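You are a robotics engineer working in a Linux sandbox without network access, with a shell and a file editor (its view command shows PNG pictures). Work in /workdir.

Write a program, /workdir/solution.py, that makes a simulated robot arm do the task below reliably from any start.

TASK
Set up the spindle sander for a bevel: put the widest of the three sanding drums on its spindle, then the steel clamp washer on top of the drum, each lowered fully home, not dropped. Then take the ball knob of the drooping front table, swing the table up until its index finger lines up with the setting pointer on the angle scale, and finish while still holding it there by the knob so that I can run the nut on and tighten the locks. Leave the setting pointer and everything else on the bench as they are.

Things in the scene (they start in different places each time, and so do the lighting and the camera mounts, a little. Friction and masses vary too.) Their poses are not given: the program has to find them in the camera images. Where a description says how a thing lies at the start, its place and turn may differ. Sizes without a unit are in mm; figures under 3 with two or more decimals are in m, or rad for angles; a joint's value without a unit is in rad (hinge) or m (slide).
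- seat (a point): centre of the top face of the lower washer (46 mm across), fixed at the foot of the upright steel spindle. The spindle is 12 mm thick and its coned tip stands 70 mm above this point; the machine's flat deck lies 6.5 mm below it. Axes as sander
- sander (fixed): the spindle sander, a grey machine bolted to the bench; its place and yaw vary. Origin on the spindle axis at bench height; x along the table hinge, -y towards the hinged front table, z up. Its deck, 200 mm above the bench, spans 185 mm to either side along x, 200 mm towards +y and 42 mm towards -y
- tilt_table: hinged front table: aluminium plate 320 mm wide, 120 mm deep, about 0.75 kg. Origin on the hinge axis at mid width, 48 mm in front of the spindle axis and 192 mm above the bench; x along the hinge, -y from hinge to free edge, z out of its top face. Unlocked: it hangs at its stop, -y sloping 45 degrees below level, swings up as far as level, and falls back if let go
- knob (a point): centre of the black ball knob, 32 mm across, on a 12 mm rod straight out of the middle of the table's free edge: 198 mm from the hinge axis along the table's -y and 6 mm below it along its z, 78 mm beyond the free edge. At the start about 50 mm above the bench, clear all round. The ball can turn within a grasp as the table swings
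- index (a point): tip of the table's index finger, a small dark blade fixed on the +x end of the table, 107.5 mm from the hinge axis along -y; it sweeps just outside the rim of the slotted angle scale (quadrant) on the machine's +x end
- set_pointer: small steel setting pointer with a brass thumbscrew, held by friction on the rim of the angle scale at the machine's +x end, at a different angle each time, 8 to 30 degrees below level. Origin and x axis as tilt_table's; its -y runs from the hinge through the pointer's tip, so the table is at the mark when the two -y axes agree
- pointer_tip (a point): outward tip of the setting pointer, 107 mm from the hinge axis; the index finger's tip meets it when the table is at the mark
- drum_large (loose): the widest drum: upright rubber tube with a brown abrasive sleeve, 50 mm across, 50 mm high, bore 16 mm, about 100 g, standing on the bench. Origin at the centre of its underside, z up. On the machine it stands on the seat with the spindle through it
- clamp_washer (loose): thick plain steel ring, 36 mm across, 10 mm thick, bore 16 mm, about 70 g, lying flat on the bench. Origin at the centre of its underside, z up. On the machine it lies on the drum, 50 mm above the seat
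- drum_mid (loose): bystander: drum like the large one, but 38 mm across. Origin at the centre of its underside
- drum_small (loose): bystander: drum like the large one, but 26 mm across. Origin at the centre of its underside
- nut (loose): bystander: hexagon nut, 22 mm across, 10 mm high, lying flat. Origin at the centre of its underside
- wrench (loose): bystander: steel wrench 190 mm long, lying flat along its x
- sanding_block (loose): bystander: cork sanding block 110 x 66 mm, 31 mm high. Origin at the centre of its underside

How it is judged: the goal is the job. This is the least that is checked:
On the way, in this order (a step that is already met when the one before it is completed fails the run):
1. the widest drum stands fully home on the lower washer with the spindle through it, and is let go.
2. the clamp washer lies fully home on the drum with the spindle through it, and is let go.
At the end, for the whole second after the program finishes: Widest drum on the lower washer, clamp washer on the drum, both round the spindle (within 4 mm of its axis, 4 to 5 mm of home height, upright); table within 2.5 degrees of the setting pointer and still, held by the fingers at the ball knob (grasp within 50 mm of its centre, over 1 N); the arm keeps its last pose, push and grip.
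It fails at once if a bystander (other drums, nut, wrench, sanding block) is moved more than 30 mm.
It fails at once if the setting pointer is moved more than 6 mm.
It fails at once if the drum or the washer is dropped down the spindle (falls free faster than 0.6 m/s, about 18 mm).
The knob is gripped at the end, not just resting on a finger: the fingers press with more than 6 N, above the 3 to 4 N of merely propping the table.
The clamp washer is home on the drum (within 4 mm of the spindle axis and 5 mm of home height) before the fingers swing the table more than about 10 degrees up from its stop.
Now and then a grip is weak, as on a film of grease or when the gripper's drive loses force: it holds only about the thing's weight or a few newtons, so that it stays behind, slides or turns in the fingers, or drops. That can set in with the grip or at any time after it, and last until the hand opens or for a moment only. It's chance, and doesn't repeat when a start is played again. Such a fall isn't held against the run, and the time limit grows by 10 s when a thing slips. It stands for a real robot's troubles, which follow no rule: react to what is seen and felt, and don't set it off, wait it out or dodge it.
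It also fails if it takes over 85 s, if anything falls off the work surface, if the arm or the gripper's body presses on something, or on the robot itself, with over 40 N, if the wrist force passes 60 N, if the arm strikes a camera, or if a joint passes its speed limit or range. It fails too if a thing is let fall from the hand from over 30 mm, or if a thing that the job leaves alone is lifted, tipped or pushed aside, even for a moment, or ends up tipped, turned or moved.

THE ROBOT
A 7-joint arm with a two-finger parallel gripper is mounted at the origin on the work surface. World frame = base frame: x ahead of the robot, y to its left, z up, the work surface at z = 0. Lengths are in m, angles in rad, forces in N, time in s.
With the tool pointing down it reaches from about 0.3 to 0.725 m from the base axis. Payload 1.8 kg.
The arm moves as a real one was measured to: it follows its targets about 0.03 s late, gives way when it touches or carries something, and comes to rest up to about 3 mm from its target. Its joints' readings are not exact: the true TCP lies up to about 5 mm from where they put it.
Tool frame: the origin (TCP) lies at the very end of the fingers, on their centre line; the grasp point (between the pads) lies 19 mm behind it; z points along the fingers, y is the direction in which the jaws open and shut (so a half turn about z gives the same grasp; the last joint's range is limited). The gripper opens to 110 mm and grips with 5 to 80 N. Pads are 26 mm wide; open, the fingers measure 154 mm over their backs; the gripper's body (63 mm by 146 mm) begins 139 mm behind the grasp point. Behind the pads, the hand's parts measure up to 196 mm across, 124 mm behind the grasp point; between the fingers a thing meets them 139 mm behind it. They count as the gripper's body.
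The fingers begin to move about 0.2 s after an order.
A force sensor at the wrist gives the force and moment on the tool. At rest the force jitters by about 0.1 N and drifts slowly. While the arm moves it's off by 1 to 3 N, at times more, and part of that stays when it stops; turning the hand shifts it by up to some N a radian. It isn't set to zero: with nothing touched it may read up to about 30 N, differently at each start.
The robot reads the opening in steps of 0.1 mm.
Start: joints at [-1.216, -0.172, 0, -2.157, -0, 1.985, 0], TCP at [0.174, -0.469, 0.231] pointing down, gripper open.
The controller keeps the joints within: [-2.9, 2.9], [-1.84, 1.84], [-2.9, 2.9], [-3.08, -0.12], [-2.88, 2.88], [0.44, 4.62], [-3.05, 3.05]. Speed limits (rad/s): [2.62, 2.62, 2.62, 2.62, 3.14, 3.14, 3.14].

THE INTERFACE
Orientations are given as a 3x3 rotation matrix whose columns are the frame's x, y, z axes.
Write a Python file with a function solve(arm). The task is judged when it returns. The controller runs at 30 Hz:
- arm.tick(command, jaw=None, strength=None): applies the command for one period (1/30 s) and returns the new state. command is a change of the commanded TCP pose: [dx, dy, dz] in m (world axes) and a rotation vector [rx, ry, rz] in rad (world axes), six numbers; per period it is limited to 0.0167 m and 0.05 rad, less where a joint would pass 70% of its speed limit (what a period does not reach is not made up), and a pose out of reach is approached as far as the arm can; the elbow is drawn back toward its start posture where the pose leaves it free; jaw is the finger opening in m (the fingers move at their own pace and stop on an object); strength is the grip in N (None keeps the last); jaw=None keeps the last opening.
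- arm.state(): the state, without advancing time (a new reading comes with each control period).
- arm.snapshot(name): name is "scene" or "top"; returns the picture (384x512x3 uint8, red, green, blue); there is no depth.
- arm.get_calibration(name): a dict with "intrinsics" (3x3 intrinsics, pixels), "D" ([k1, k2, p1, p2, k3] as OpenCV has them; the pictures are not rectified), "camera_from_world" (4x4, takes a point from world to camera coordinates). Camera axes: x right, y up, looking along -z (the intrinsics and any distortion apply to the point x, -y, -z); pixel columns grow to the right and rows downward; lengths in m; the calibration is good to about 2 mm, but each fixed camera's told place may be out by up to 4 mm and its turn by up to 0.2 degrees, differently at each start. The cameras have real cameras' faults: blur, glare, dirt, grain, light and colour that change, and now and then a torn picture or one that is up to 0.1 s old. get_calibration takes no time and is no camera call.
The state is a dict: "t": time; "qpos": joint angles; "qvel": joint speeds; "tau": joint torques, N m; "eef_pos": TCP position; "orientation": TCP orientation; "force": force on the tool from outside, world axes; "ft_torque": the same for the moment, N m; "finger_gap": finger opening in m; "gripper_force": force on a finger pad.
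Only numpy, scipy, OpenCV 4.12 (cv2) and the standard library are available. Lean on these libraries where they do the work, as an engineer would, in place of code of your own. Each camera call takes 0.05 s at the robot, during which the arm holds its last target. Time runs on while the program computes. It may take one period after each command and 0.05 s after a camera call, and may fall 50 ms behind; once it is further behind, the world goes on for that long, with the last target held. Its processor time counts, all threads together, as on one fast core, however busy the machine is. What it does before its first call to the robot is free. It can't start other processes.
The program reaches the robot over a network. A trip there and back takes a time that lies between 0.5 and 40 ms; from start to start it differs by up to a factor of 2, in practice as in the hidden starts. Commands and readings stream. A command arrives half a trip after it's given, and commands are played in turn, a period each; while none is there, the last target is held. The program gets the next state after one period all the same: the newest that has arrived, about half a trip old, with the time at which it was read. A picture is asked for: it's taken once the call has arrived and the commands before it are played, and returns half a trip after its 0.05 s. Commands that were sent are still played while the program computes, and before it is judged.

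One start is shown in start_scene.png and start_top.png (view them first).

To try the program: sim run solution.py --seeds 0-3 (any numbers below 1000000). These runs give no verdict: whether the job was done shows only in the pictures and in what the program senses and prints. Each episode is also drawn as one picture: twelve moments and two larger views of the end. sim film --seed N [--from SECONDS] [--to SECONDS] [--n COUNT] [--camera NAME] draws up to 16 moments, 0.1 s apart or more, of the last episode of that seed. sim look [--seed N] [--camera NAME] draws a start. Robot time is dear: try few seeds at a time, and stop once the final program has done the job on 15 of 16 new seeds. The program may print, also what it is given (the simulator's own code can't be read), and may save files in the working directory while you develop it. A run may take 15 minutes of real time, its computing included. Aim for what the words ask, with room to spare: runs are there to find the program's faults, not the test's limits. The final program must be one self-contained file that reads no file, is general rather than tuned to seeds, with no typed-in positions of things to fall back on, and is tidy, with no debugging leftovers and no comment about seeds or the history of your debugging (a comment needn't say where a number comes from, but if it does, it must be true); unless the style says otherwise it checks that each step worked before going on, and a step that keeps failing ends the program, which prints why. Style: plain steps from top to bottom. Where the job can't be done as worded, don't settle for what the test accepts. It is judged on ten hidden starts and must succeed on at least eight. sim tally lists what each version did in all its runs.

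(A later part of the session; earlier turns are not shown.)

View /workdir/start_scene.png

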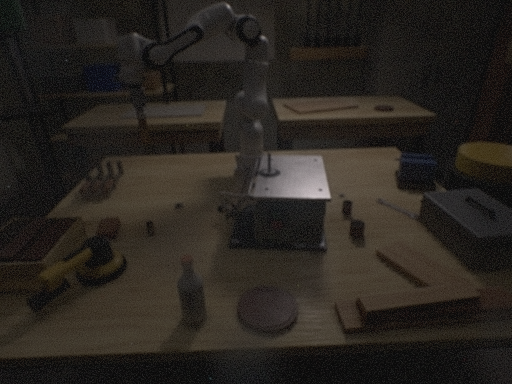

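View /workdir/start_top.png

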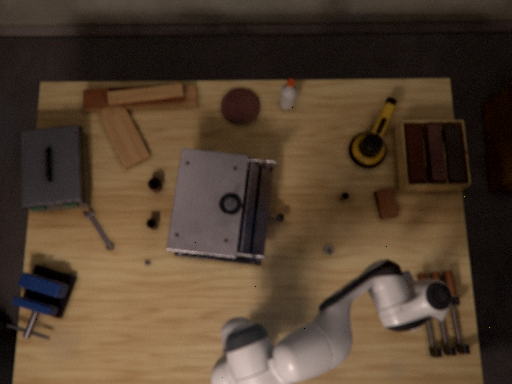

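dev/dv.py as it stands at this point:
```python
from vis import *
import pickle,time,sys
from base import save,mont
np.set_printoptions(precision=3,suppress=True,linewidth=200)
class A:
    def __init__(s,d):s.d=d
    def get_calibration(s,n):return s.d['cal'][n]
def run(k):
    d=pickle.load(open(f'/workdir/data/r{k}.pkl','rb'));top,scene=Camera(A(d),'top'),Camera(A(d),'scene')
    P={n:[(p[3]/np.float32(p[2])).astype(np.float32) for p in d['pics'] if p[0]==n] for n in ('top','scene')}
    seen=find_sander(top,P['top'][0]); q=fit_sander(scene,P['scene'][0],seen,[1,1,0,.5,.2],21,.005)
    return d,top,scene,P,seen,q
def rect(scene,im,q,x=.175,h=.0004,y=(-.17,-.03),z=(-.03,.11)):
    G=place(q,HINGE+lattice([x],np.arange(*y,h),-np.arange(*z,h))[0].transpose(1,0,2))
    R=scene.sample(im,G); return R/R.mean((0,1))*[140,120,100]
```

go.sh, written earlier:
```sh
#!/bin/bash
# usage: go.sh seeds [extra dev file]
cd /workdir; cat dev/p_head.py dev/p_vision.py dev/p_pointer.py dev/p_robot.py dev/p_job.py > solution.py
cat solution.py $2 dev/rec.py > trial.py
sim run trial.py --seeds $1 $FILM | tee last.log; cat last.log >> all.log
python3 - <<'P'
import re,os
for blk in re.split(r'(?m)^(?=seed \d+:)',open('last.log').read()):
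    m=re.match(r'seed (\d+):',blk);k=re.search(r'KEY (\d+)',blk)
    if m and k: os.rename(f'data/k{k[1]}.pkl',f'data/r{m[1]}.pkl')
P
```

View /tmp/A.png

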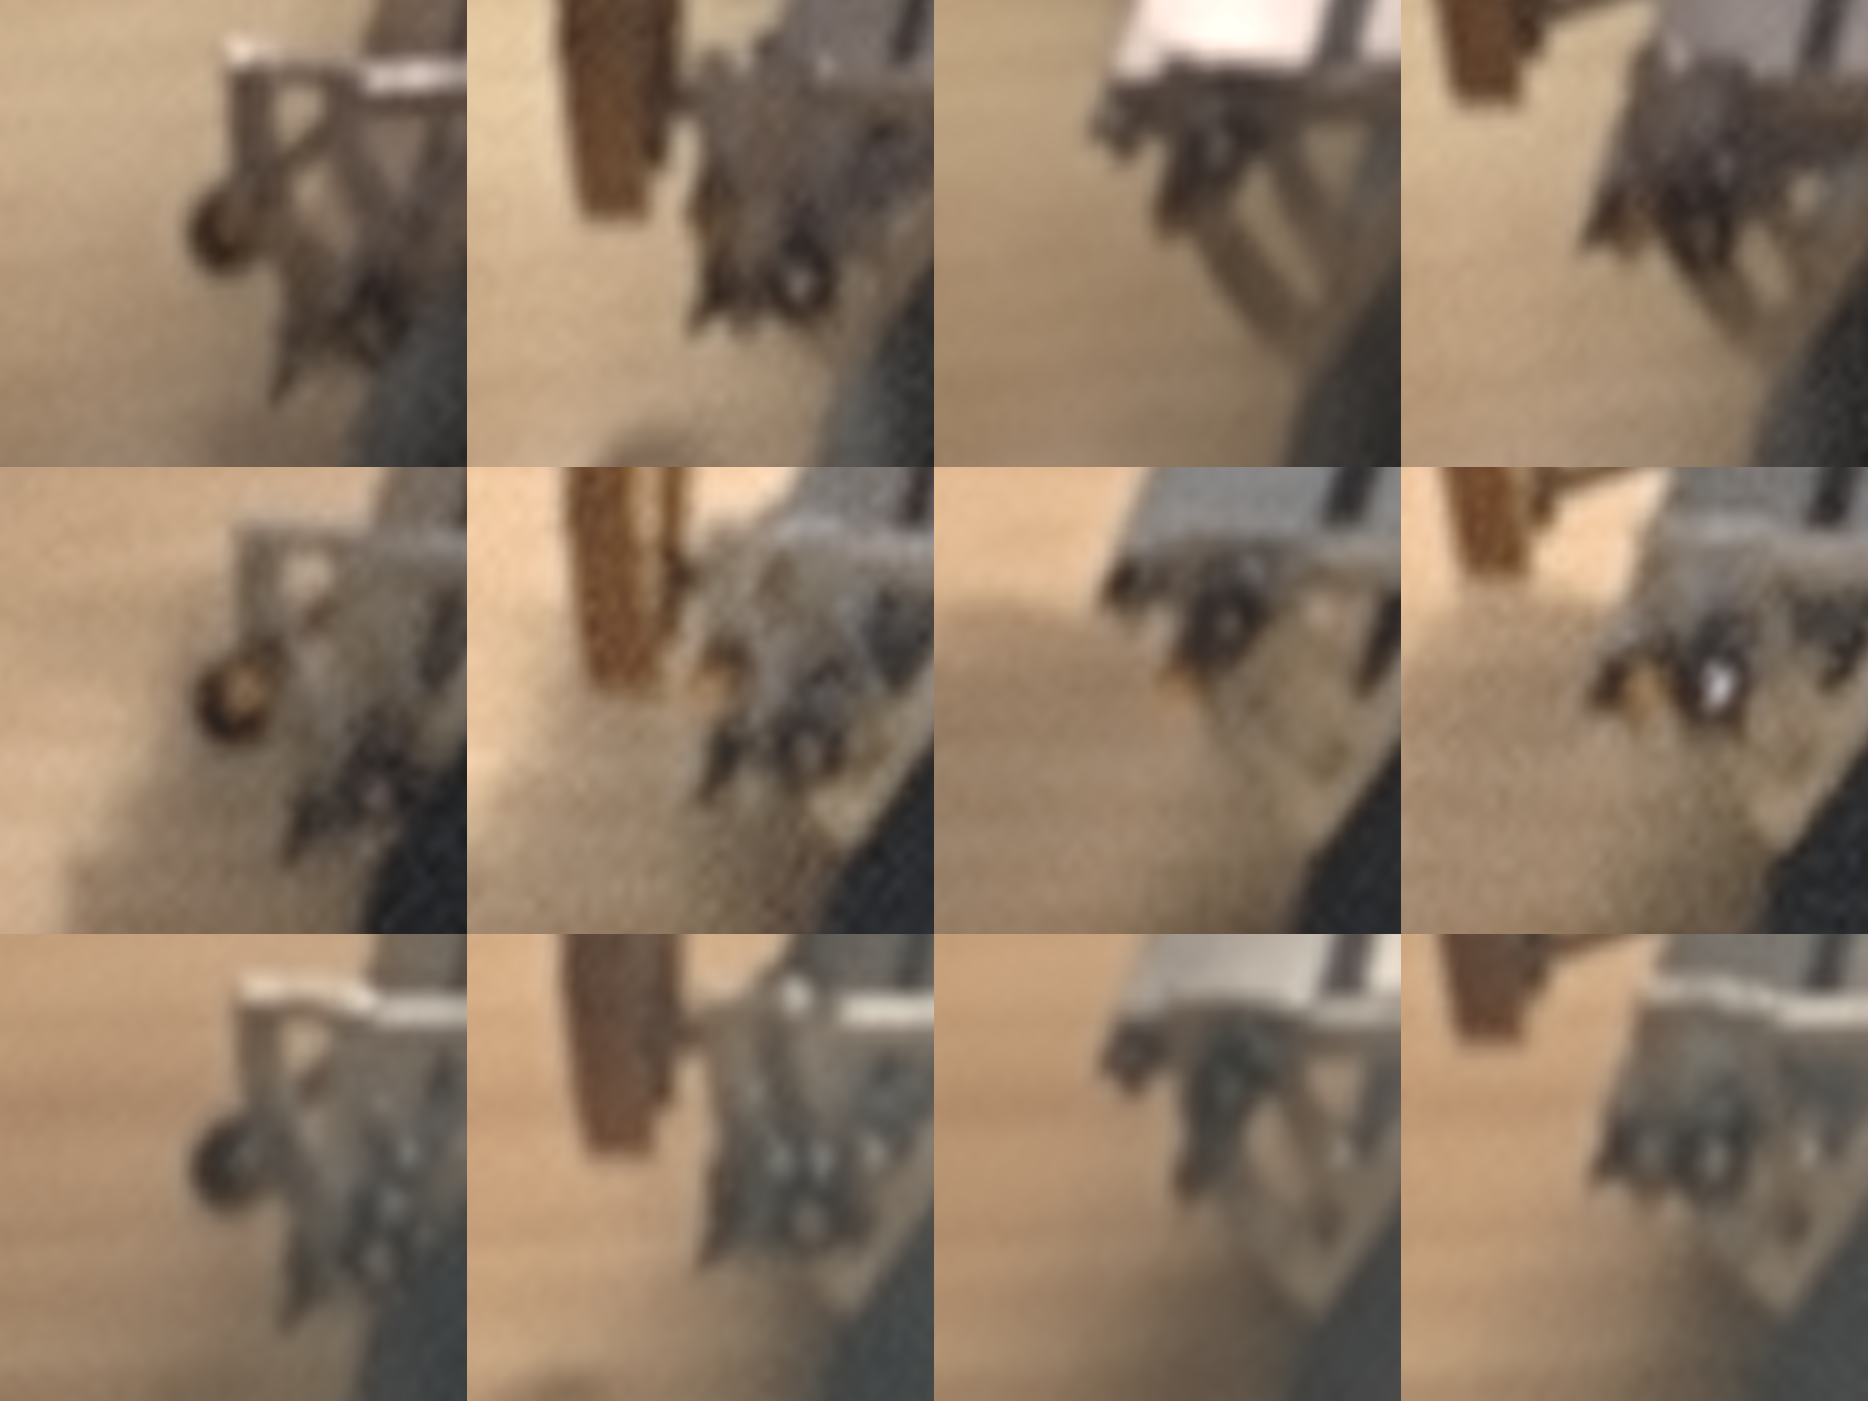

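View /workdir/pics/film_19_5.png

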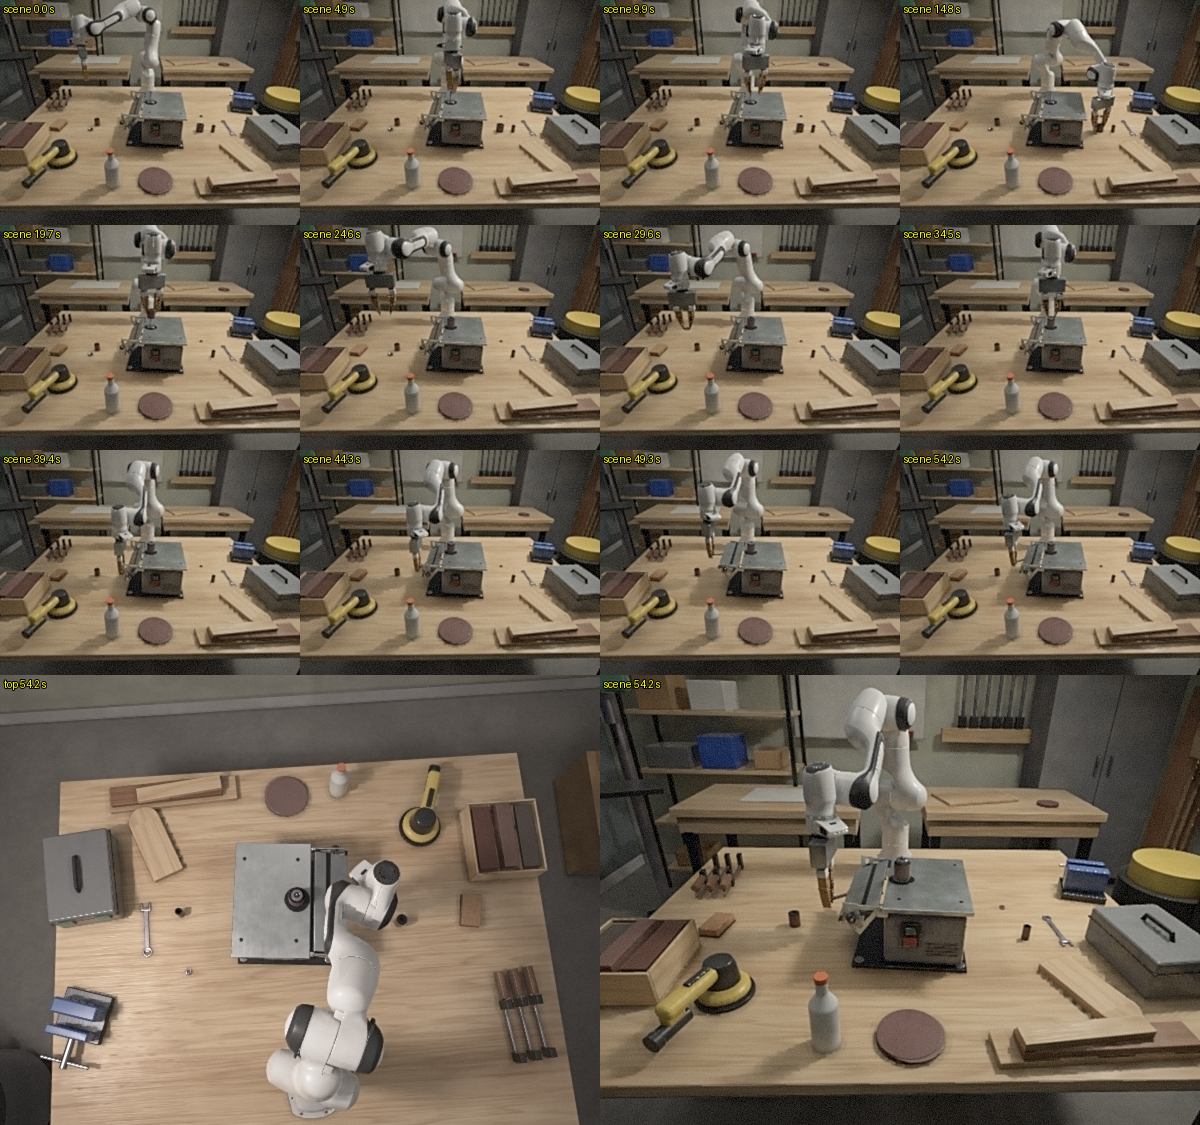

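```bash
cd /workdir/dev; cat > x_knob.py <<'E'


def solve(arm):
    hand = Hand(arm)
    top, scene = Camera(arm, "top"), Camera(arm, "scene")
    top_picture, scene_picture = top.picture(8), scene.picture(24)
    sander = find_sander(top, top_picture)
    tcp = place(sander, knob_at(STOP)) - UP * PAD_DEPTH
    hand.open(0.058)
    hand.move(tcp + UP * 0.2, nearest_yaw(sander[2] + np.pi / 2, hand.yaw, tcp))
    hand.reach(tcp, tolerance=0.002, speed=0.25)
    hand.tare()
    hand.grip(KNOB_WIDTH, 30)
    angle = STOP
    for goal, frames in ((np.radians(2), 0), (np.radians(-1.5), 50), (np.radians(20), 12)):
        n = int(abs(goal - angle) / (0.4 if frames != 50 else 0.1) / DT) + 8
        path = angle + (goal - angle) * (1 - np.cos(np.linspace(0, np.pi, n))) / 2
        for step in np.diff(place(sander, knob_at(path)), axis=0):
            hand.tick(step)
        angle = goal
        print('swung', hand.wait(0.2).round(1), hand.gap, round(hand.state['gripper_force']), (1e3*(hand.pos + UP * PAD_DEPTH - place(sander, knob_at(goal)))).round(1))
        if frames: scene.picture(frames)
E
./go.sh 0-2,7-19 dev/x_knob.py | grep -v -e KEY -e printed
```

```text
seed 0: ran (15.37 s)
  peaks (forces smoothed over 0.04 s; joint_speed as a share of its limit): {'wrist_N': 7.7, 'joint_speed': 0.43}
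    swung [-2.3  1.  -3.3] 0.027985 30 [-2.5 -1.  -2.7]
    swung [-1.4  0.4 -7.4] 0.027985 30 [-2.5 -1.1 -4.9]
    swung [-2.1  0.3 -1.6] 0.027985 30 [-2.5 -0.5 -1.3]
seed 1: ran (15.17 s, 0.17 s of it while the program computed)
  peaks (forces smoothed over 0.04 s; joint_speed as a share of its limit): {'wrist_N': 11.86, 'joint_speed': 0.37}
    swung [ 4.4  1.  -3. ] 0.02755 30 [ 4.6 -0.1 -1.5]
    swung [  5.8   0.2 -10.4] 0.02755 30 [ 4.6 -0.  -5.6]
    swung [ 4.8  0.5 -1.6] 0.02755 30 [ 4.5  0.  -0. ]
seed 2: ran (14.88 s)
  peaks (forces smoothed over 0.04 s; joint_speed as a share of its limit): {'wrist_N': 8.18, 'joint_speed': 0.48}
    swung [-4.3  0.9 -4.4] 0.027985 30 [-4.4 -0.7 -3.2]
    swung [-3.1 -0.  -8. ] 0.027985 30 [-4.4 -0.8 -4.9]
    swung [-3.8  0.5 -2.6] 0.027985 30 [-4.3 -0.1 -1.7]
seed 7: ran (15.09 s)
  peaks (forces smoothed over 0.04 s; joint_speed as a share of its limit): {'wrist_N': 7.91, 'joint_speed': 0.41}
    swung [-1.8  0.4 -3.5] 0.027985 30 [-1.8 -1.4 -2.2]
    swung [-0.7 -0.2 -8.2] 0.027985 30 [-1.8 -1.5 -4.9]
    swung [-1.4 -0.4 -1.9] 0.027985 30 [-1.8 -1.1 -0.7]
seed 8: ran (15.17 s)
  peaks (forces smoothed over 0.04 s; joint_speed as a share of its limit): {'wrist_N': 8.67, 'joint_speed': 0.35}
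    swung [ 2.2  0.1 -3.7] 0.027985 30 [ 2.  -1.4 -1.8]
    swung [ 3.1 -0.3 -8.3] 0.027985 30 [ 2.1 -1.5 -4.5]
    swung [ 2.7 -0.6 -2.3] 0.027985 30 [ 2.  -1.1 -0.3]
seed 9: ran (15.21 s, 0.23 s of it while the program computed)
  peaks (forces smoothed over 0.04 s; joint_speed as a share of its limit): {'wrist_N': 8.56, 'joint_speed': 0.36}
    swung [-5.7 -0.4 -4.3] 0.027985 30 [-5.8 -1.9 -3.5]
    swung [-4.6 -1.1 -7.3] 0.027985 30 [-5.8 -2.1 -4.9]
    swung [-5.2 -0.6 -2.5] 0.027985 30 [-5.9 -1.2 -2.2]
seed 10: ran (15.32 s, 0.19 s of it while the program computed)
  peaks (forces smoothed over 0.04 s; joint_speed as a share of its limit): {'wrist_N': 7.99, 'joint_speed': 0.43}
    swung [ 1.2  0.1 -3.5] 0.027985 30 [ 1.1 -1.6 -2.1]
    swung [ 2.1 -0.6 -7.7] 0.027985 30 [ 1.2 -1.7 -4.5]
    swung [ 1.6 -0.5 -1.9] 0.027985 30 [ 1.1 -1.2 -0.6]
seed 11: ran (15.32 s, 0.28 s of it while the program computed)
  peaks (forces smoothed over 0.04 s; joint_speed as a share of its limit): {'wrist_N': 10.73, 'joint_speed': 0.46}
    swung [ 4.9 -1.  -4.2] 0.027985 30 [ 4.6 -2.5 -1.4]
    swung [ 5.8 -1.7 -8.9] 0.027985 30 [ 4.6 -2.5 -4.2]
    swung [ 5.2 -1.6 -2.7] 0.027985 30 [ 4.7 -2.2  0.2]
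seed 12: ran (15.65 s, 0.21 s of it while the program computed)
  peaks (forces smoothed over 0.04 s; joint_speed as a share of its limit): {'wrist_N': 9.43, 'joint_speed': 0.4}
    swung [ 2.8 -0.2 -4.3] 0.027985 30 [ 2.4 -1.9 -2. ]
    swung [ 4.1 -0.8 -8.5] 0.027985 30 [ 2.4 -2.1 -4.3]
    swung [ 2.8 -1.  -2.6] 0.027985 30 [ 2.3 -1.5 -0.4]
seed 13: ran (15.26 s, 0.09 s of it while the program computed)
  peaks (forces smoothed over 0.04 s; joint_speed as a share of its limit): {'wrist_N': 11.99, 'joint_speed': 0.41}
    swung [-8.   1.1 -3.4] 0.027985 30 [-7.9 -0.7 -3.5]
    swung [-6.7  0.3 -7.4] 0.027985 30 [-7.9 -0.8 -5.5]
    swung [-7.3  0.8 -1.6] 0.027985 30 [-7.9 -0.1 -2.1]
seed 14: ran (15.36 s)
  peaks (forces smoothed over 0.04 s; joint_speed as a share of its limit): {'wrist_N': 8.47, 'joint_speed': 0.34}
    swung [ 2.1  0.4 -3.8] 0.027985 30 [ 2.1 -1.4 -2.1]
    swung [ 3.1 -0.1 -8. ] 0.027985 30 [ 2.1 -1.5 -4.5]
    swung [ 2.4 -0.2 -2.3] 0.027985 30 [ 2.  -0.9 -0.6]
seed 15: ran (15.38 s)
  peaks (forces smoothed over 0.04 s; joint_speed as a share of its limit): {'wrist_N': 8.66, 'joint_speed': 0.35}
    swung [ 2.   0.3 -4. ] 0.027985 30 [ 2.  -1.4 -2.2]
    swung [ 3.  -0.1 -8.1] 0.027985 30 [ 2.1 -1.5 -4.5]
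    swung [ 2.4 -0.3 -2.6] 0.027985 30 [ 1.9 -0.9 -0.7]
seed 16: ran (15.15 s)
  peaks (forces smoothed over 0.04 s; joint_speed as a share of its limit): {'wrist_N': 9.83, 'joint_speed': 0.36}
    swung [ 4.8  0.5 -4. ] 0.027985 30 [ 4.6 -1.  -1.8]
    swung [ 5.6  0.1 -8.1] 0.027985 30 [ 4.7 -1.1 -4.3]
    swung [ 5.1  0.  -2.4] 0.027985 30 [ 4.6 -0.7 -0.3]
seed 17: ran (15.21 s)
  peaks (forces smoothed over 0.04 s; joint_speed as a share of its limit): {'wrist_N': 10.46, 'joint_speed': 0.36}
    swung [ 3.8  0.5 -3.9] 0.02784 30 [ 3.8 -0.8 -2. ]
    swung [ 5.  -0.2 -9.3] 0.02784 30 [ 3.8 -0.8 -5. ]
    swung [ 4.3 -0.2 -2.5] 0.02784 30 [ 3.7 -0.4 -0.5]
seed 18: ran (15.1 s)
  peaks (forces smoothed over 0.04 s; joint_speed as a share of its limit): {'wrist_N': 7.9, 'joint_speed': 0.42}
    swung [ 0.9  0.1 -3.9] 0.027985 30 [ 0.8 -1.3 -2.4]
    swung [ 1.7 -0.6 -7.8] 0.027985 30 [ 0.8 -1.4 -4.7]
    swung [ 1.3 -0.3 -2.2] 0.027985 30 [ 0.8 -0.8 -1.1]
seed 19: ran (15.08 s)
  peaks (forces smoothed over 0.04 s; joint_speed as a share of its limit): {'wrist_N': 9.02, 'joint_speed': 0.42}
    swung [-4.   0.5 -4. ] 0.027985 30 [-3.6 -0.3 -3. ]
    swung [-2.4 -0.2 -8.7] 0.027985 30 [-3.7 -0.3 -5. ]
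    swung [-3.3  0.8 -2.2] 0.027985 30 [-3.7  0.2 -1.4]
seed 0 drawn, picture: /workdir/pics/film_35_0.png
seed 1 drawn, picture: /workdir/pics/film_35_1.png
seed 2 drawn, picture: /workdir/pics/film_35_2.png
seed 7 drawn, picture: /workdir/pics/film_35_7.png
seed 8 drawn, picture: /workdir/pics/film_35_8.png
seed 9 drawn, picture: /workdir/pics/film_35_9.png
seed 10 drawn, picture: /workdir/pics/film_35_10.png
seed 11 drawn, picture: /workdir/pics/film_35_11.png
seed 12 drawn, picture: /workdir/pics/film_35_12.png
seed 13 drawn, picture: /workdir/pics/film_35_13.png
seed 14 drawn, picture: /workdir/pics/film_35_14.png
seed 15 drawn, picture: /workdir/pics/film_35_15.png
seed 16 drawn, picture: /workdir/pics/film_35_16.png
seed 17 drawn, picture: /workdir/pics/film_35_17.png
seed 18 drawn, picture: /workdir/pics/film_35_18.png
seed 19 drawn, picture: /workdir/pics/film_35_19.png
16 run
```

```bash
cd /workdir/dev; cat > t8.py <<'E'
from dv import *
out=[];D={}
for k in [0,1,2]+list(range(4,20)):
    d,top,scene,P,seen,q=run(k)
    im=P['scene'][2 if k in(4,5,6) else 1]
    D[k]=dict(cal=d['cal'],level=im,start=P['scene'][0],end=P['scene'][-1],q=q,seen=seen)
    R=rect(scene,im,q,h=.0003,y=(-.135,-.04),z=(-.02,.095))
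    for a in range(0,46,5):
        for r in ([.107,.125] if a%10==0 else [.107]):
          cv2.circle(R,(int((.135-r*np.cos(np.radians(a)))/.0003),int((.02+r*np.sin(np.radians(a)))/.0003)),1,(0,255,0),-1)
    c=place([0,0,-q[2]],-scene.T[:,:3].T@scene.T[:,3]-[*q[:2],0])-[.175,-.14,.16]
    cv2.putText(R,'%d %.2f %.2f'%(k,c[1]/c[0],c[2]/c[0]),(5,370),0,.7,(255,255,255),2)
    out.append(R)
pickle.dump(D,open('D.pkl','wb'))
save('A',mont(out,5))
E
python3 t8.py
```

View /tmp/A.png

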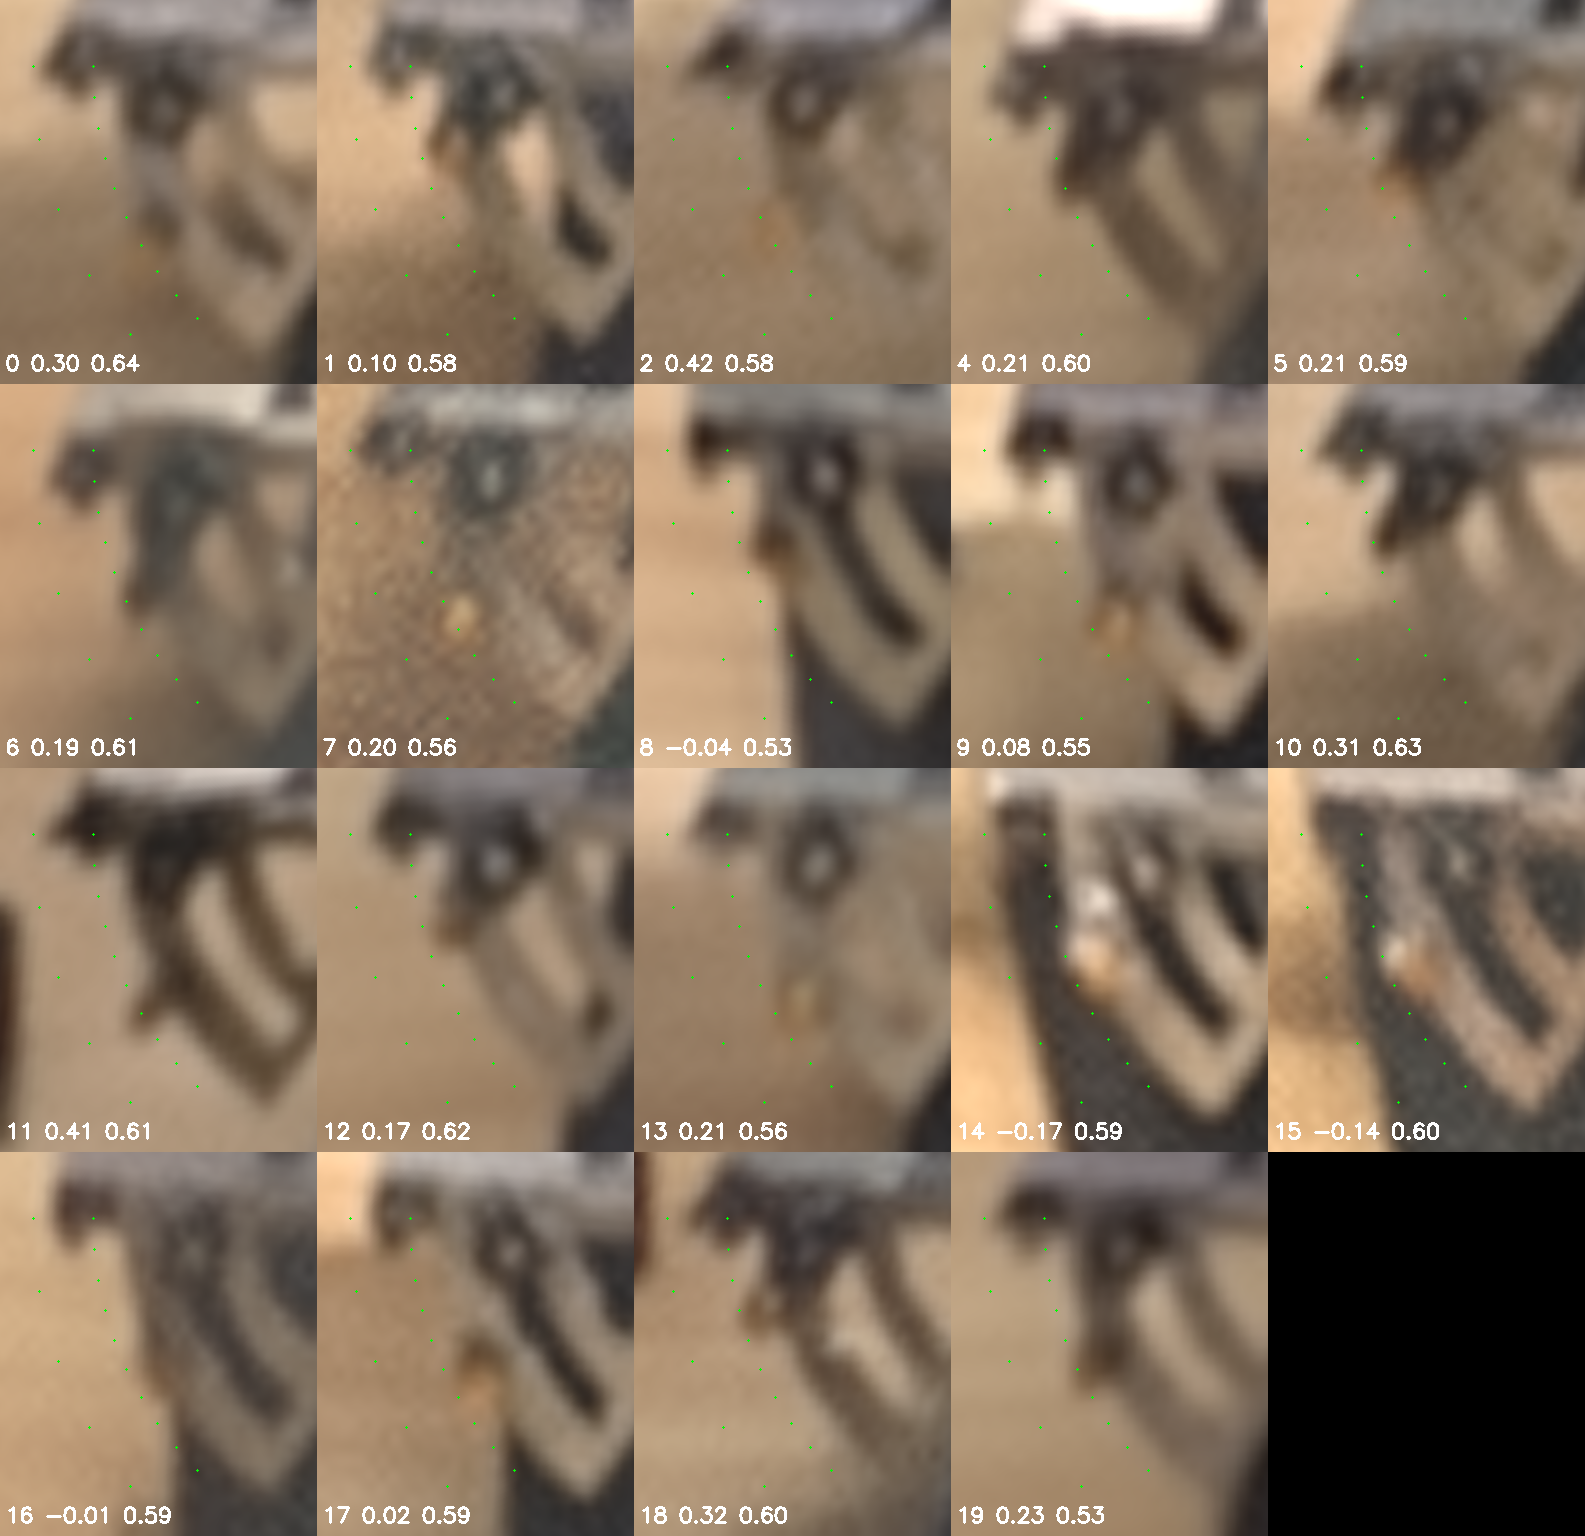

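```bash
cd /workdir/dev; cat > t9.py <<'E'
from dv import *
D=pickle.load(open('D.pkl','rb'));out=[]
for k,d in D.items():
    scene=Camera(A(d),'scene')
    R=rect(scene,d['level'],d['q'],h=.0004,y=(-.125,-.06),z=(-.01,.085)).astype(np.float32)
    B=blur(R,2.5);L=np.log(B+3)
    c1=L[...,0]-L[...,2];c2=L[...,1]-(L[...,0]+L[...,2])/2
    g=lambda a:np.repeat(a[...,None],3,2)
    hp=B.mean(2)-blur(B.mean(2),25)
    cv2.putText(R,'%d'%k,(5,230),0,.6,(255,255,255),2)
    out.append(np.hstack([R,g(110+(c1-np.median(c1[80:,:40]))*400),g(128+hp*4)]))
save('A',mont(out,4))
E
python3 t9.py
```

View /tmp/A.png

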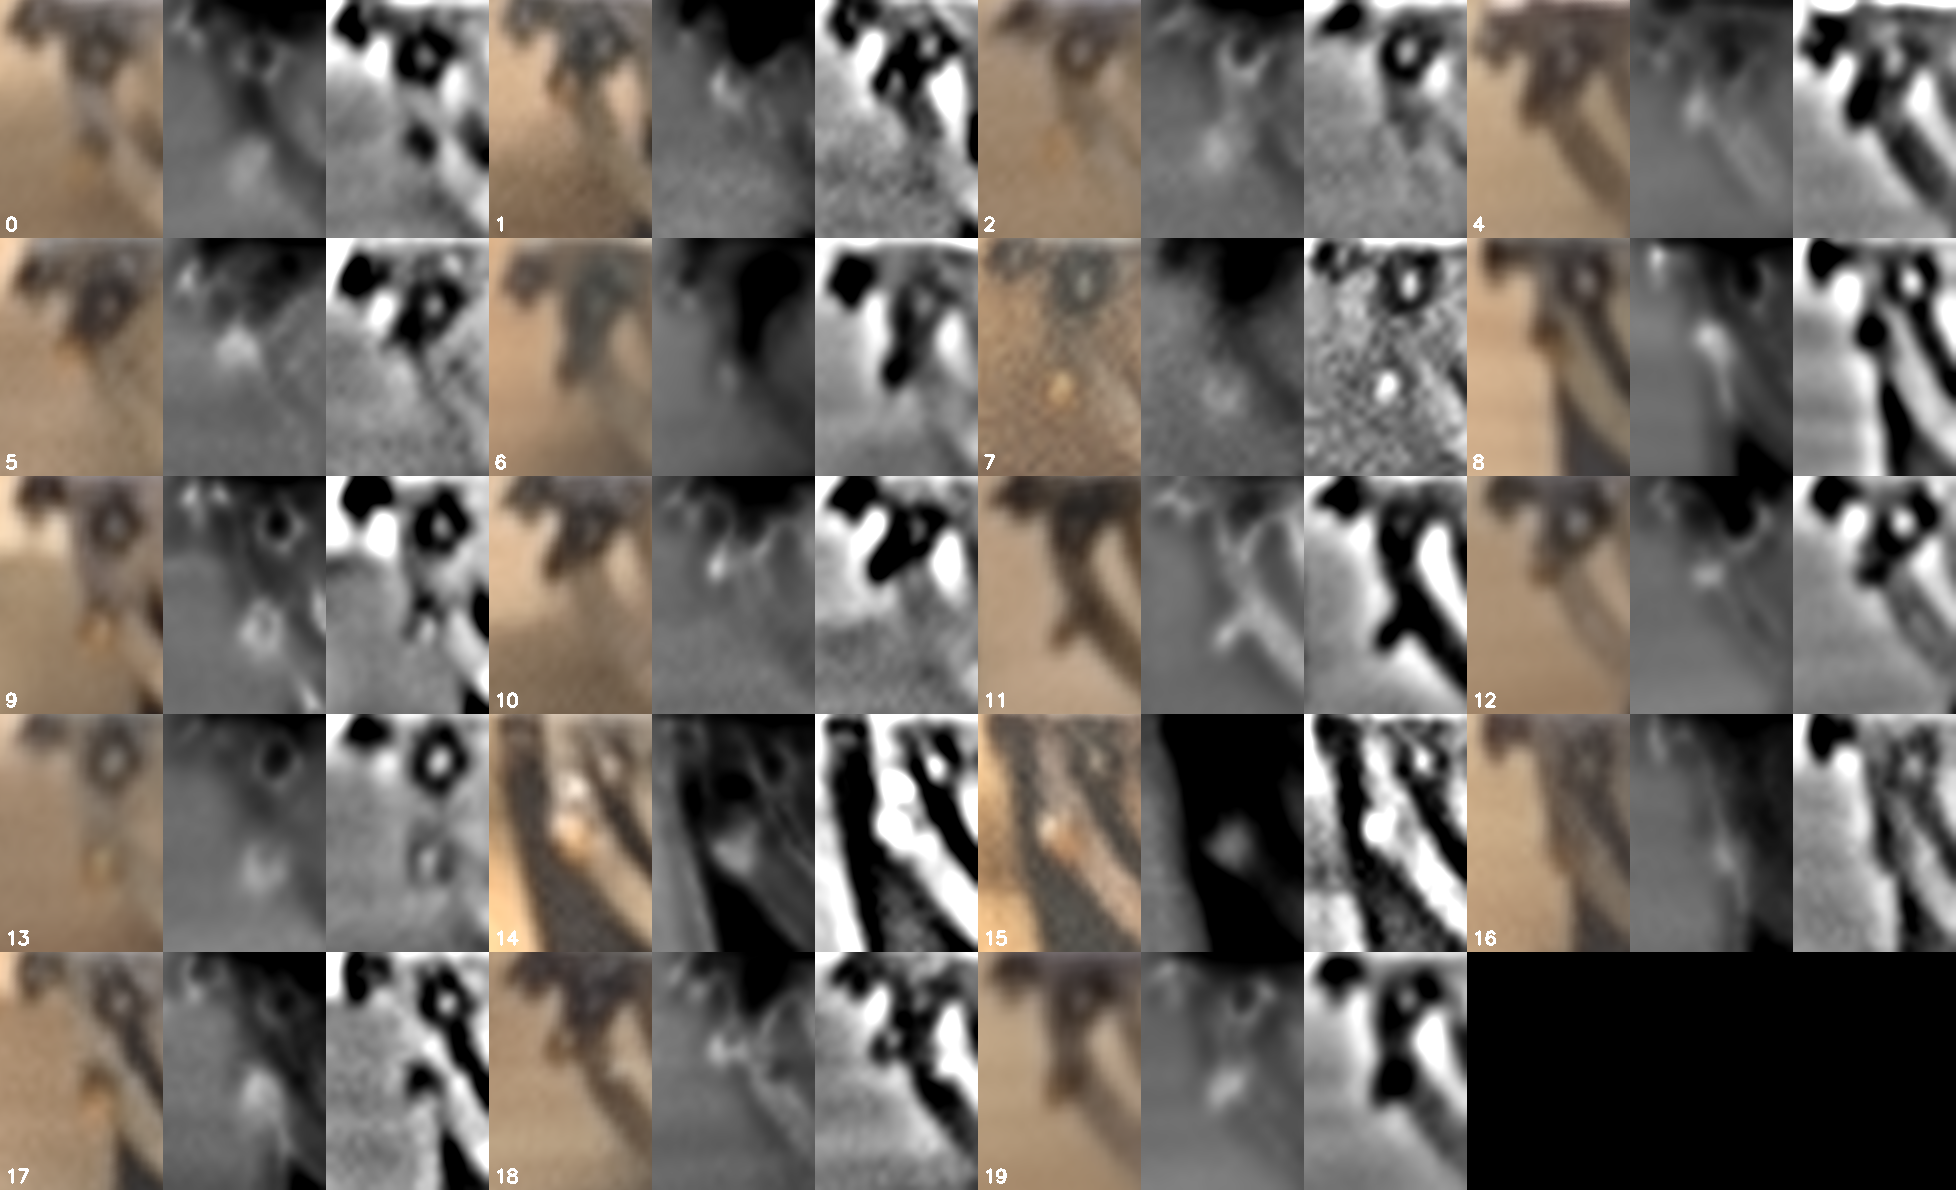

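```bash
cd /workdir; cat > dev/fz.py <<'E'
from dv import *
import subprocess
D=pickle.load(open('D.pkl','rb'));out=[]
for k in map(int,sys.argv[1:]):
    d=D[k];fr=[]
    for a in (9.8,10.4,11.0):
        f=subprocess.run(f'sim film --seed {k} --from {a} --to {a+.3} --n 2',shell=True,capture_output=True,text=True,cwd='/workdir').stdout.split()[-1]
        im=cv2.imread(f)[...,::-1].astype(np.float32);fr+=[im[:,:600],im[:,600:]]
    im=np.mean(fr,0);scene=Camera(A(d),'scene')
    u,v=(scene.project(place(d['q'],[.175,-.14,.155]))*600/512).astype(int)
    c=im[v-20:v+20,u-18:u+18];c=c/np.percentile(c,98)*240
    out.append(cv2.resize(c,None,fx=13,fy=13,interpolation=cv2.INTER_LANCZOS4))
save('A',mont(out,4))
E
cd dev; python3 fz.py 11 14 15 9 17 0 13 19
```

View /tmp/A.png

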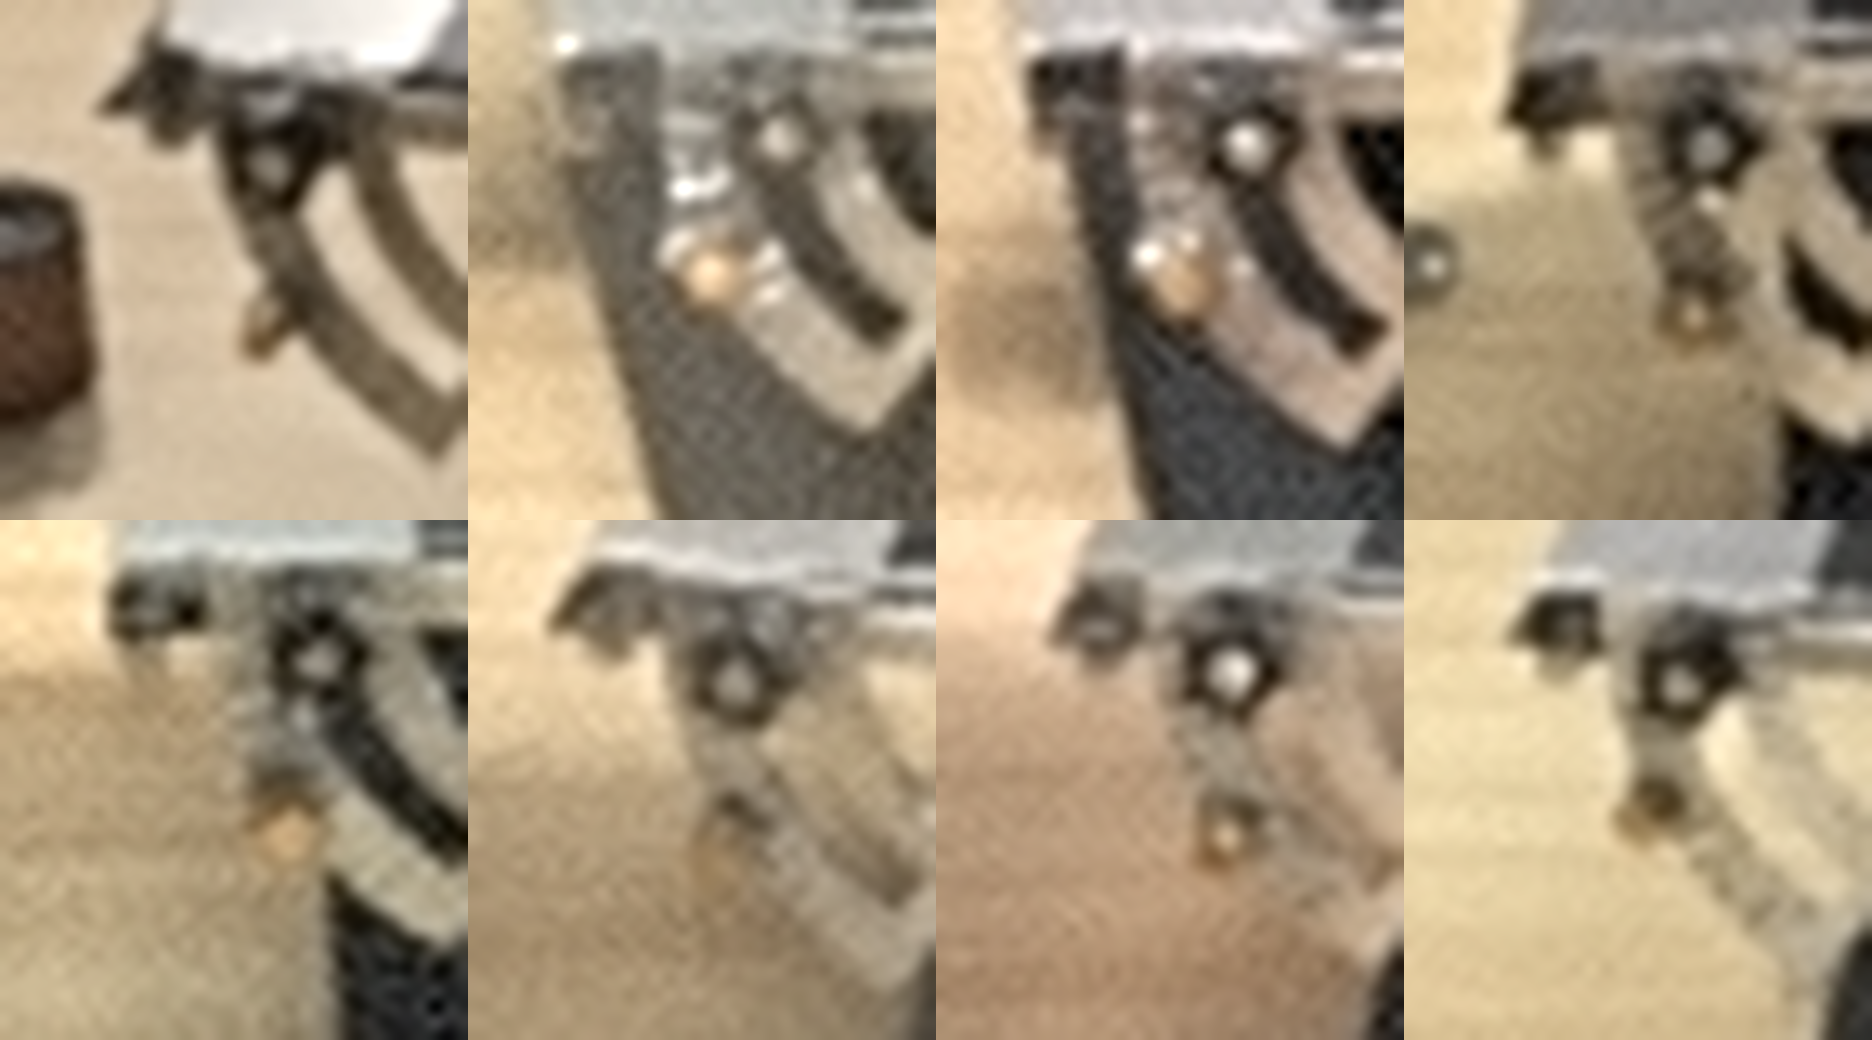

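```bash
cd /workdir/dev; cat > pm.py <<'E'
from dv import *
H=1.25
Y,Z=np.meshgrid(np.arange(52,132,H),np.arange(-6,92,H))  # out from hinge, down from hinge (mm), in plane x=175
G0=dict(xq=174.,rq=101.,rin=85.,xb=181.,ra=88.,rb=102.,w=6.,xt=179.,wt=3.,xh0=186.,xh1=192.,rt=95.,rho=6.5,sig=2.6,py=-127.,aend=51.,off=0.)
class View:
    def __init__(s,d,key='level',gam=1.0):
        s.scene=sc=Camera(A(d),'scene');q=d['q']
        P=HINGE+np.stack([0*Y+175,-Y,-Z],-1)/1e3
        im=sc.sample(d[key],place(q,P)); s.raw=im
        im=im**gam; s.im=im/im[:,Y[0]>105].mean((0,1))/gam
        c=place([0,0,-q[2]],-sc.T[:,:3].T@sc.T[:,3]-[*q[:2],0])
        ray=c-P; s.sy=(ray[...,1]/ray[...,0]).astype(np.float32); s.sz=(ray[...,2]/ray[...,0]).astype(np.float32)
        s.dist=np.linalg.norm(ray[30,30])
        R=np.hypot(Y,Z);An=np.degrees(np.arctan2(Z,Y))
        s.m=(R>89)&(R<122)&(An>7)&(An<47)&(np.hypot(Y-80+s.sy*5,Z-10)>15)&(np.hypot(Y-113,Z-2)>15)
def soft(d): return np.clip(.5-d/H,0,1).astype(np.float32)
def layers(v,g,th,dy=0,dz=0):
    at=lambda x:(Y-dy-v.sy*(x-175),Z-dz-v.sz*(x-175))
    c,s=np.cos(np.radians(th)),np.sin(np.radians(th))
    def loc(x):
        y,z=at(x);return y*c+z*s,-y*s+z*c
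    y,z=at(175-(192-10-Z)/v.sz)
    plate=soft(y-(-48-g['py']))
    y,z=at(g['xq']);r=np.hypot(y,z);an=np.degrees(np.arctan2(z,y))
    rim=soft(np.maximum(r-g['rq'],(an-g['aend'])*1.7));slot=soft(np.maximum(r-g['rin'],(an-g['aend']+4)*1.7))
    def box(x):
        a,b=loc(x);return np.maximum(np.maximum(g['ra']-a,a-g['rb']),abs(b)-g['w'])
    def head(x):
        a,b=loc(x);return np.hypot(a-g['rt'],b-g['off'])-g['rho']
    a,b=loc(g['xt']);tip=soft(np.maximum(np.maximum(98-a,a-107),abs(b)-g['wt']*(109-a)/7))
    sw=lambda f,x0,x1:soft(np.min([f(x) for x in np.linspace(x0,x1,4)],0))
    u,w=(Y-100)/20,(Z-40)/30;t=(an-25)/20
    st=[(np.ones_like(plate),[1,u,w,w*w,u*w,w**3]),(plate,[1]),(rim,[1,t,t*t]),(slot,[1,t]),(sw(box,g['xq'],g['xb']),[1]),(tip,[1]),(soft(box(g['xb'])),[1]),(sw(head,g['xh0'],g['xh1']),[1]),(soft(head(g['xh1'])),[1])]
    cols=[];free=np.ones_like(plate)
    for m,bs in st[::-1]:
        cols+=[(free*m*b).astype(np.float32) for b in bs[::-1]];free=free*(1-m)
    S=np.stack(cols[::-1],-1);sg=g['sig']*v.dist/H
    return cv2.GaussianBlur(S,(0,0),sg,sigmaY=sg*1.17)
# columns: 0-5 bg,6 plate,7-9 rim,10-11 slot,12 body side,13 tip,14 body face,15 head side,16 head face
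def solve(v,S,lam=1.):
    X=S[v.m].astype(float);b=v.im[v.m];n=X.shape[1]
    Pm=np.eye(n)*.05;Pm[0,0]=Pm[7,7]=0
    for i in (12,13,14,15,16): Pm[i]=0;Pm[i,i]=.5;Pm[i,7]=-.5
    X=np.r_[X,Pm*lam];b=np.r_[b,np.zeros((n,3))]
    k=np.linalg.solve(X.T@X+1e-9*np.eye(n),X.T@b)
    r=X@k-b
    l=r.mean(1,keepdims=True)
    return k,(l+(r-l)*2.5).ravel()
def show(V,g,T):
    out=[]
    for (k,v),t in zip(V.items(),T):
        S=layers(v,g,*t);kk,r=solve(v,S);M=S@kk
        Rr=np.where(v.m[...,None],1+3*(v.im-M),.5)
        I=np.hstack([a[:,::-1] for a in (v.im,np.where(v.m[...,None],M,v.im*.5),Rr)])*[170,145,115]
        I=cv2.resize(I,None,fx=2.5,fy=2.5,interpolation=cv2.INTER_CUBIC);cv2.putText(I,'%d %.1f'%(k,t[0]),(3,190),0,.6,(255,255,255),2);out.append(I)
    save('A',mont(out,4))
if __name__=='__main__':
    D=pickle.load(open('D.pkl','rb'));V={k:View(d) for k,d in D.items()}
    g=dict(G0);T=[]
    ths=np.arange(5,33,.5)
    for k,v in V.items():
        e=[(solve(v,layers(v,g,t))[1]**2).sum() for t in ths];T.append([ths[np.argmin(e)],0,0]);print(k,T[-1][0],round(min(e)/np.median(e),2))
    pickle.dump(T,open('T0.pkl','wb'));show(V,g,T)
E
time OMP_NUM_THREADS=1 python3 pm.py
```

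View /tmp/A.png

```text
0 27.0 0.48
1 12.0 0.54
2 24.5 0.64
4 15.0 0.29
5 17.0 0.43
6 22.0 0.37
7 24.0 0.64
8 14.0 0.68
9 29.0 0.57
10 11.0 0.38
11 28.0 0.31
12 17.0 0.43
13 28.5 0.59
14 18.5 0.41
15 19.0 0.29
16 25.5 0.57
17 27.0 0.55
18 12.0 0.74
19 22.5 0.11

real	0m6.096s
user	0m4.533s
sys	0m1.484s
```

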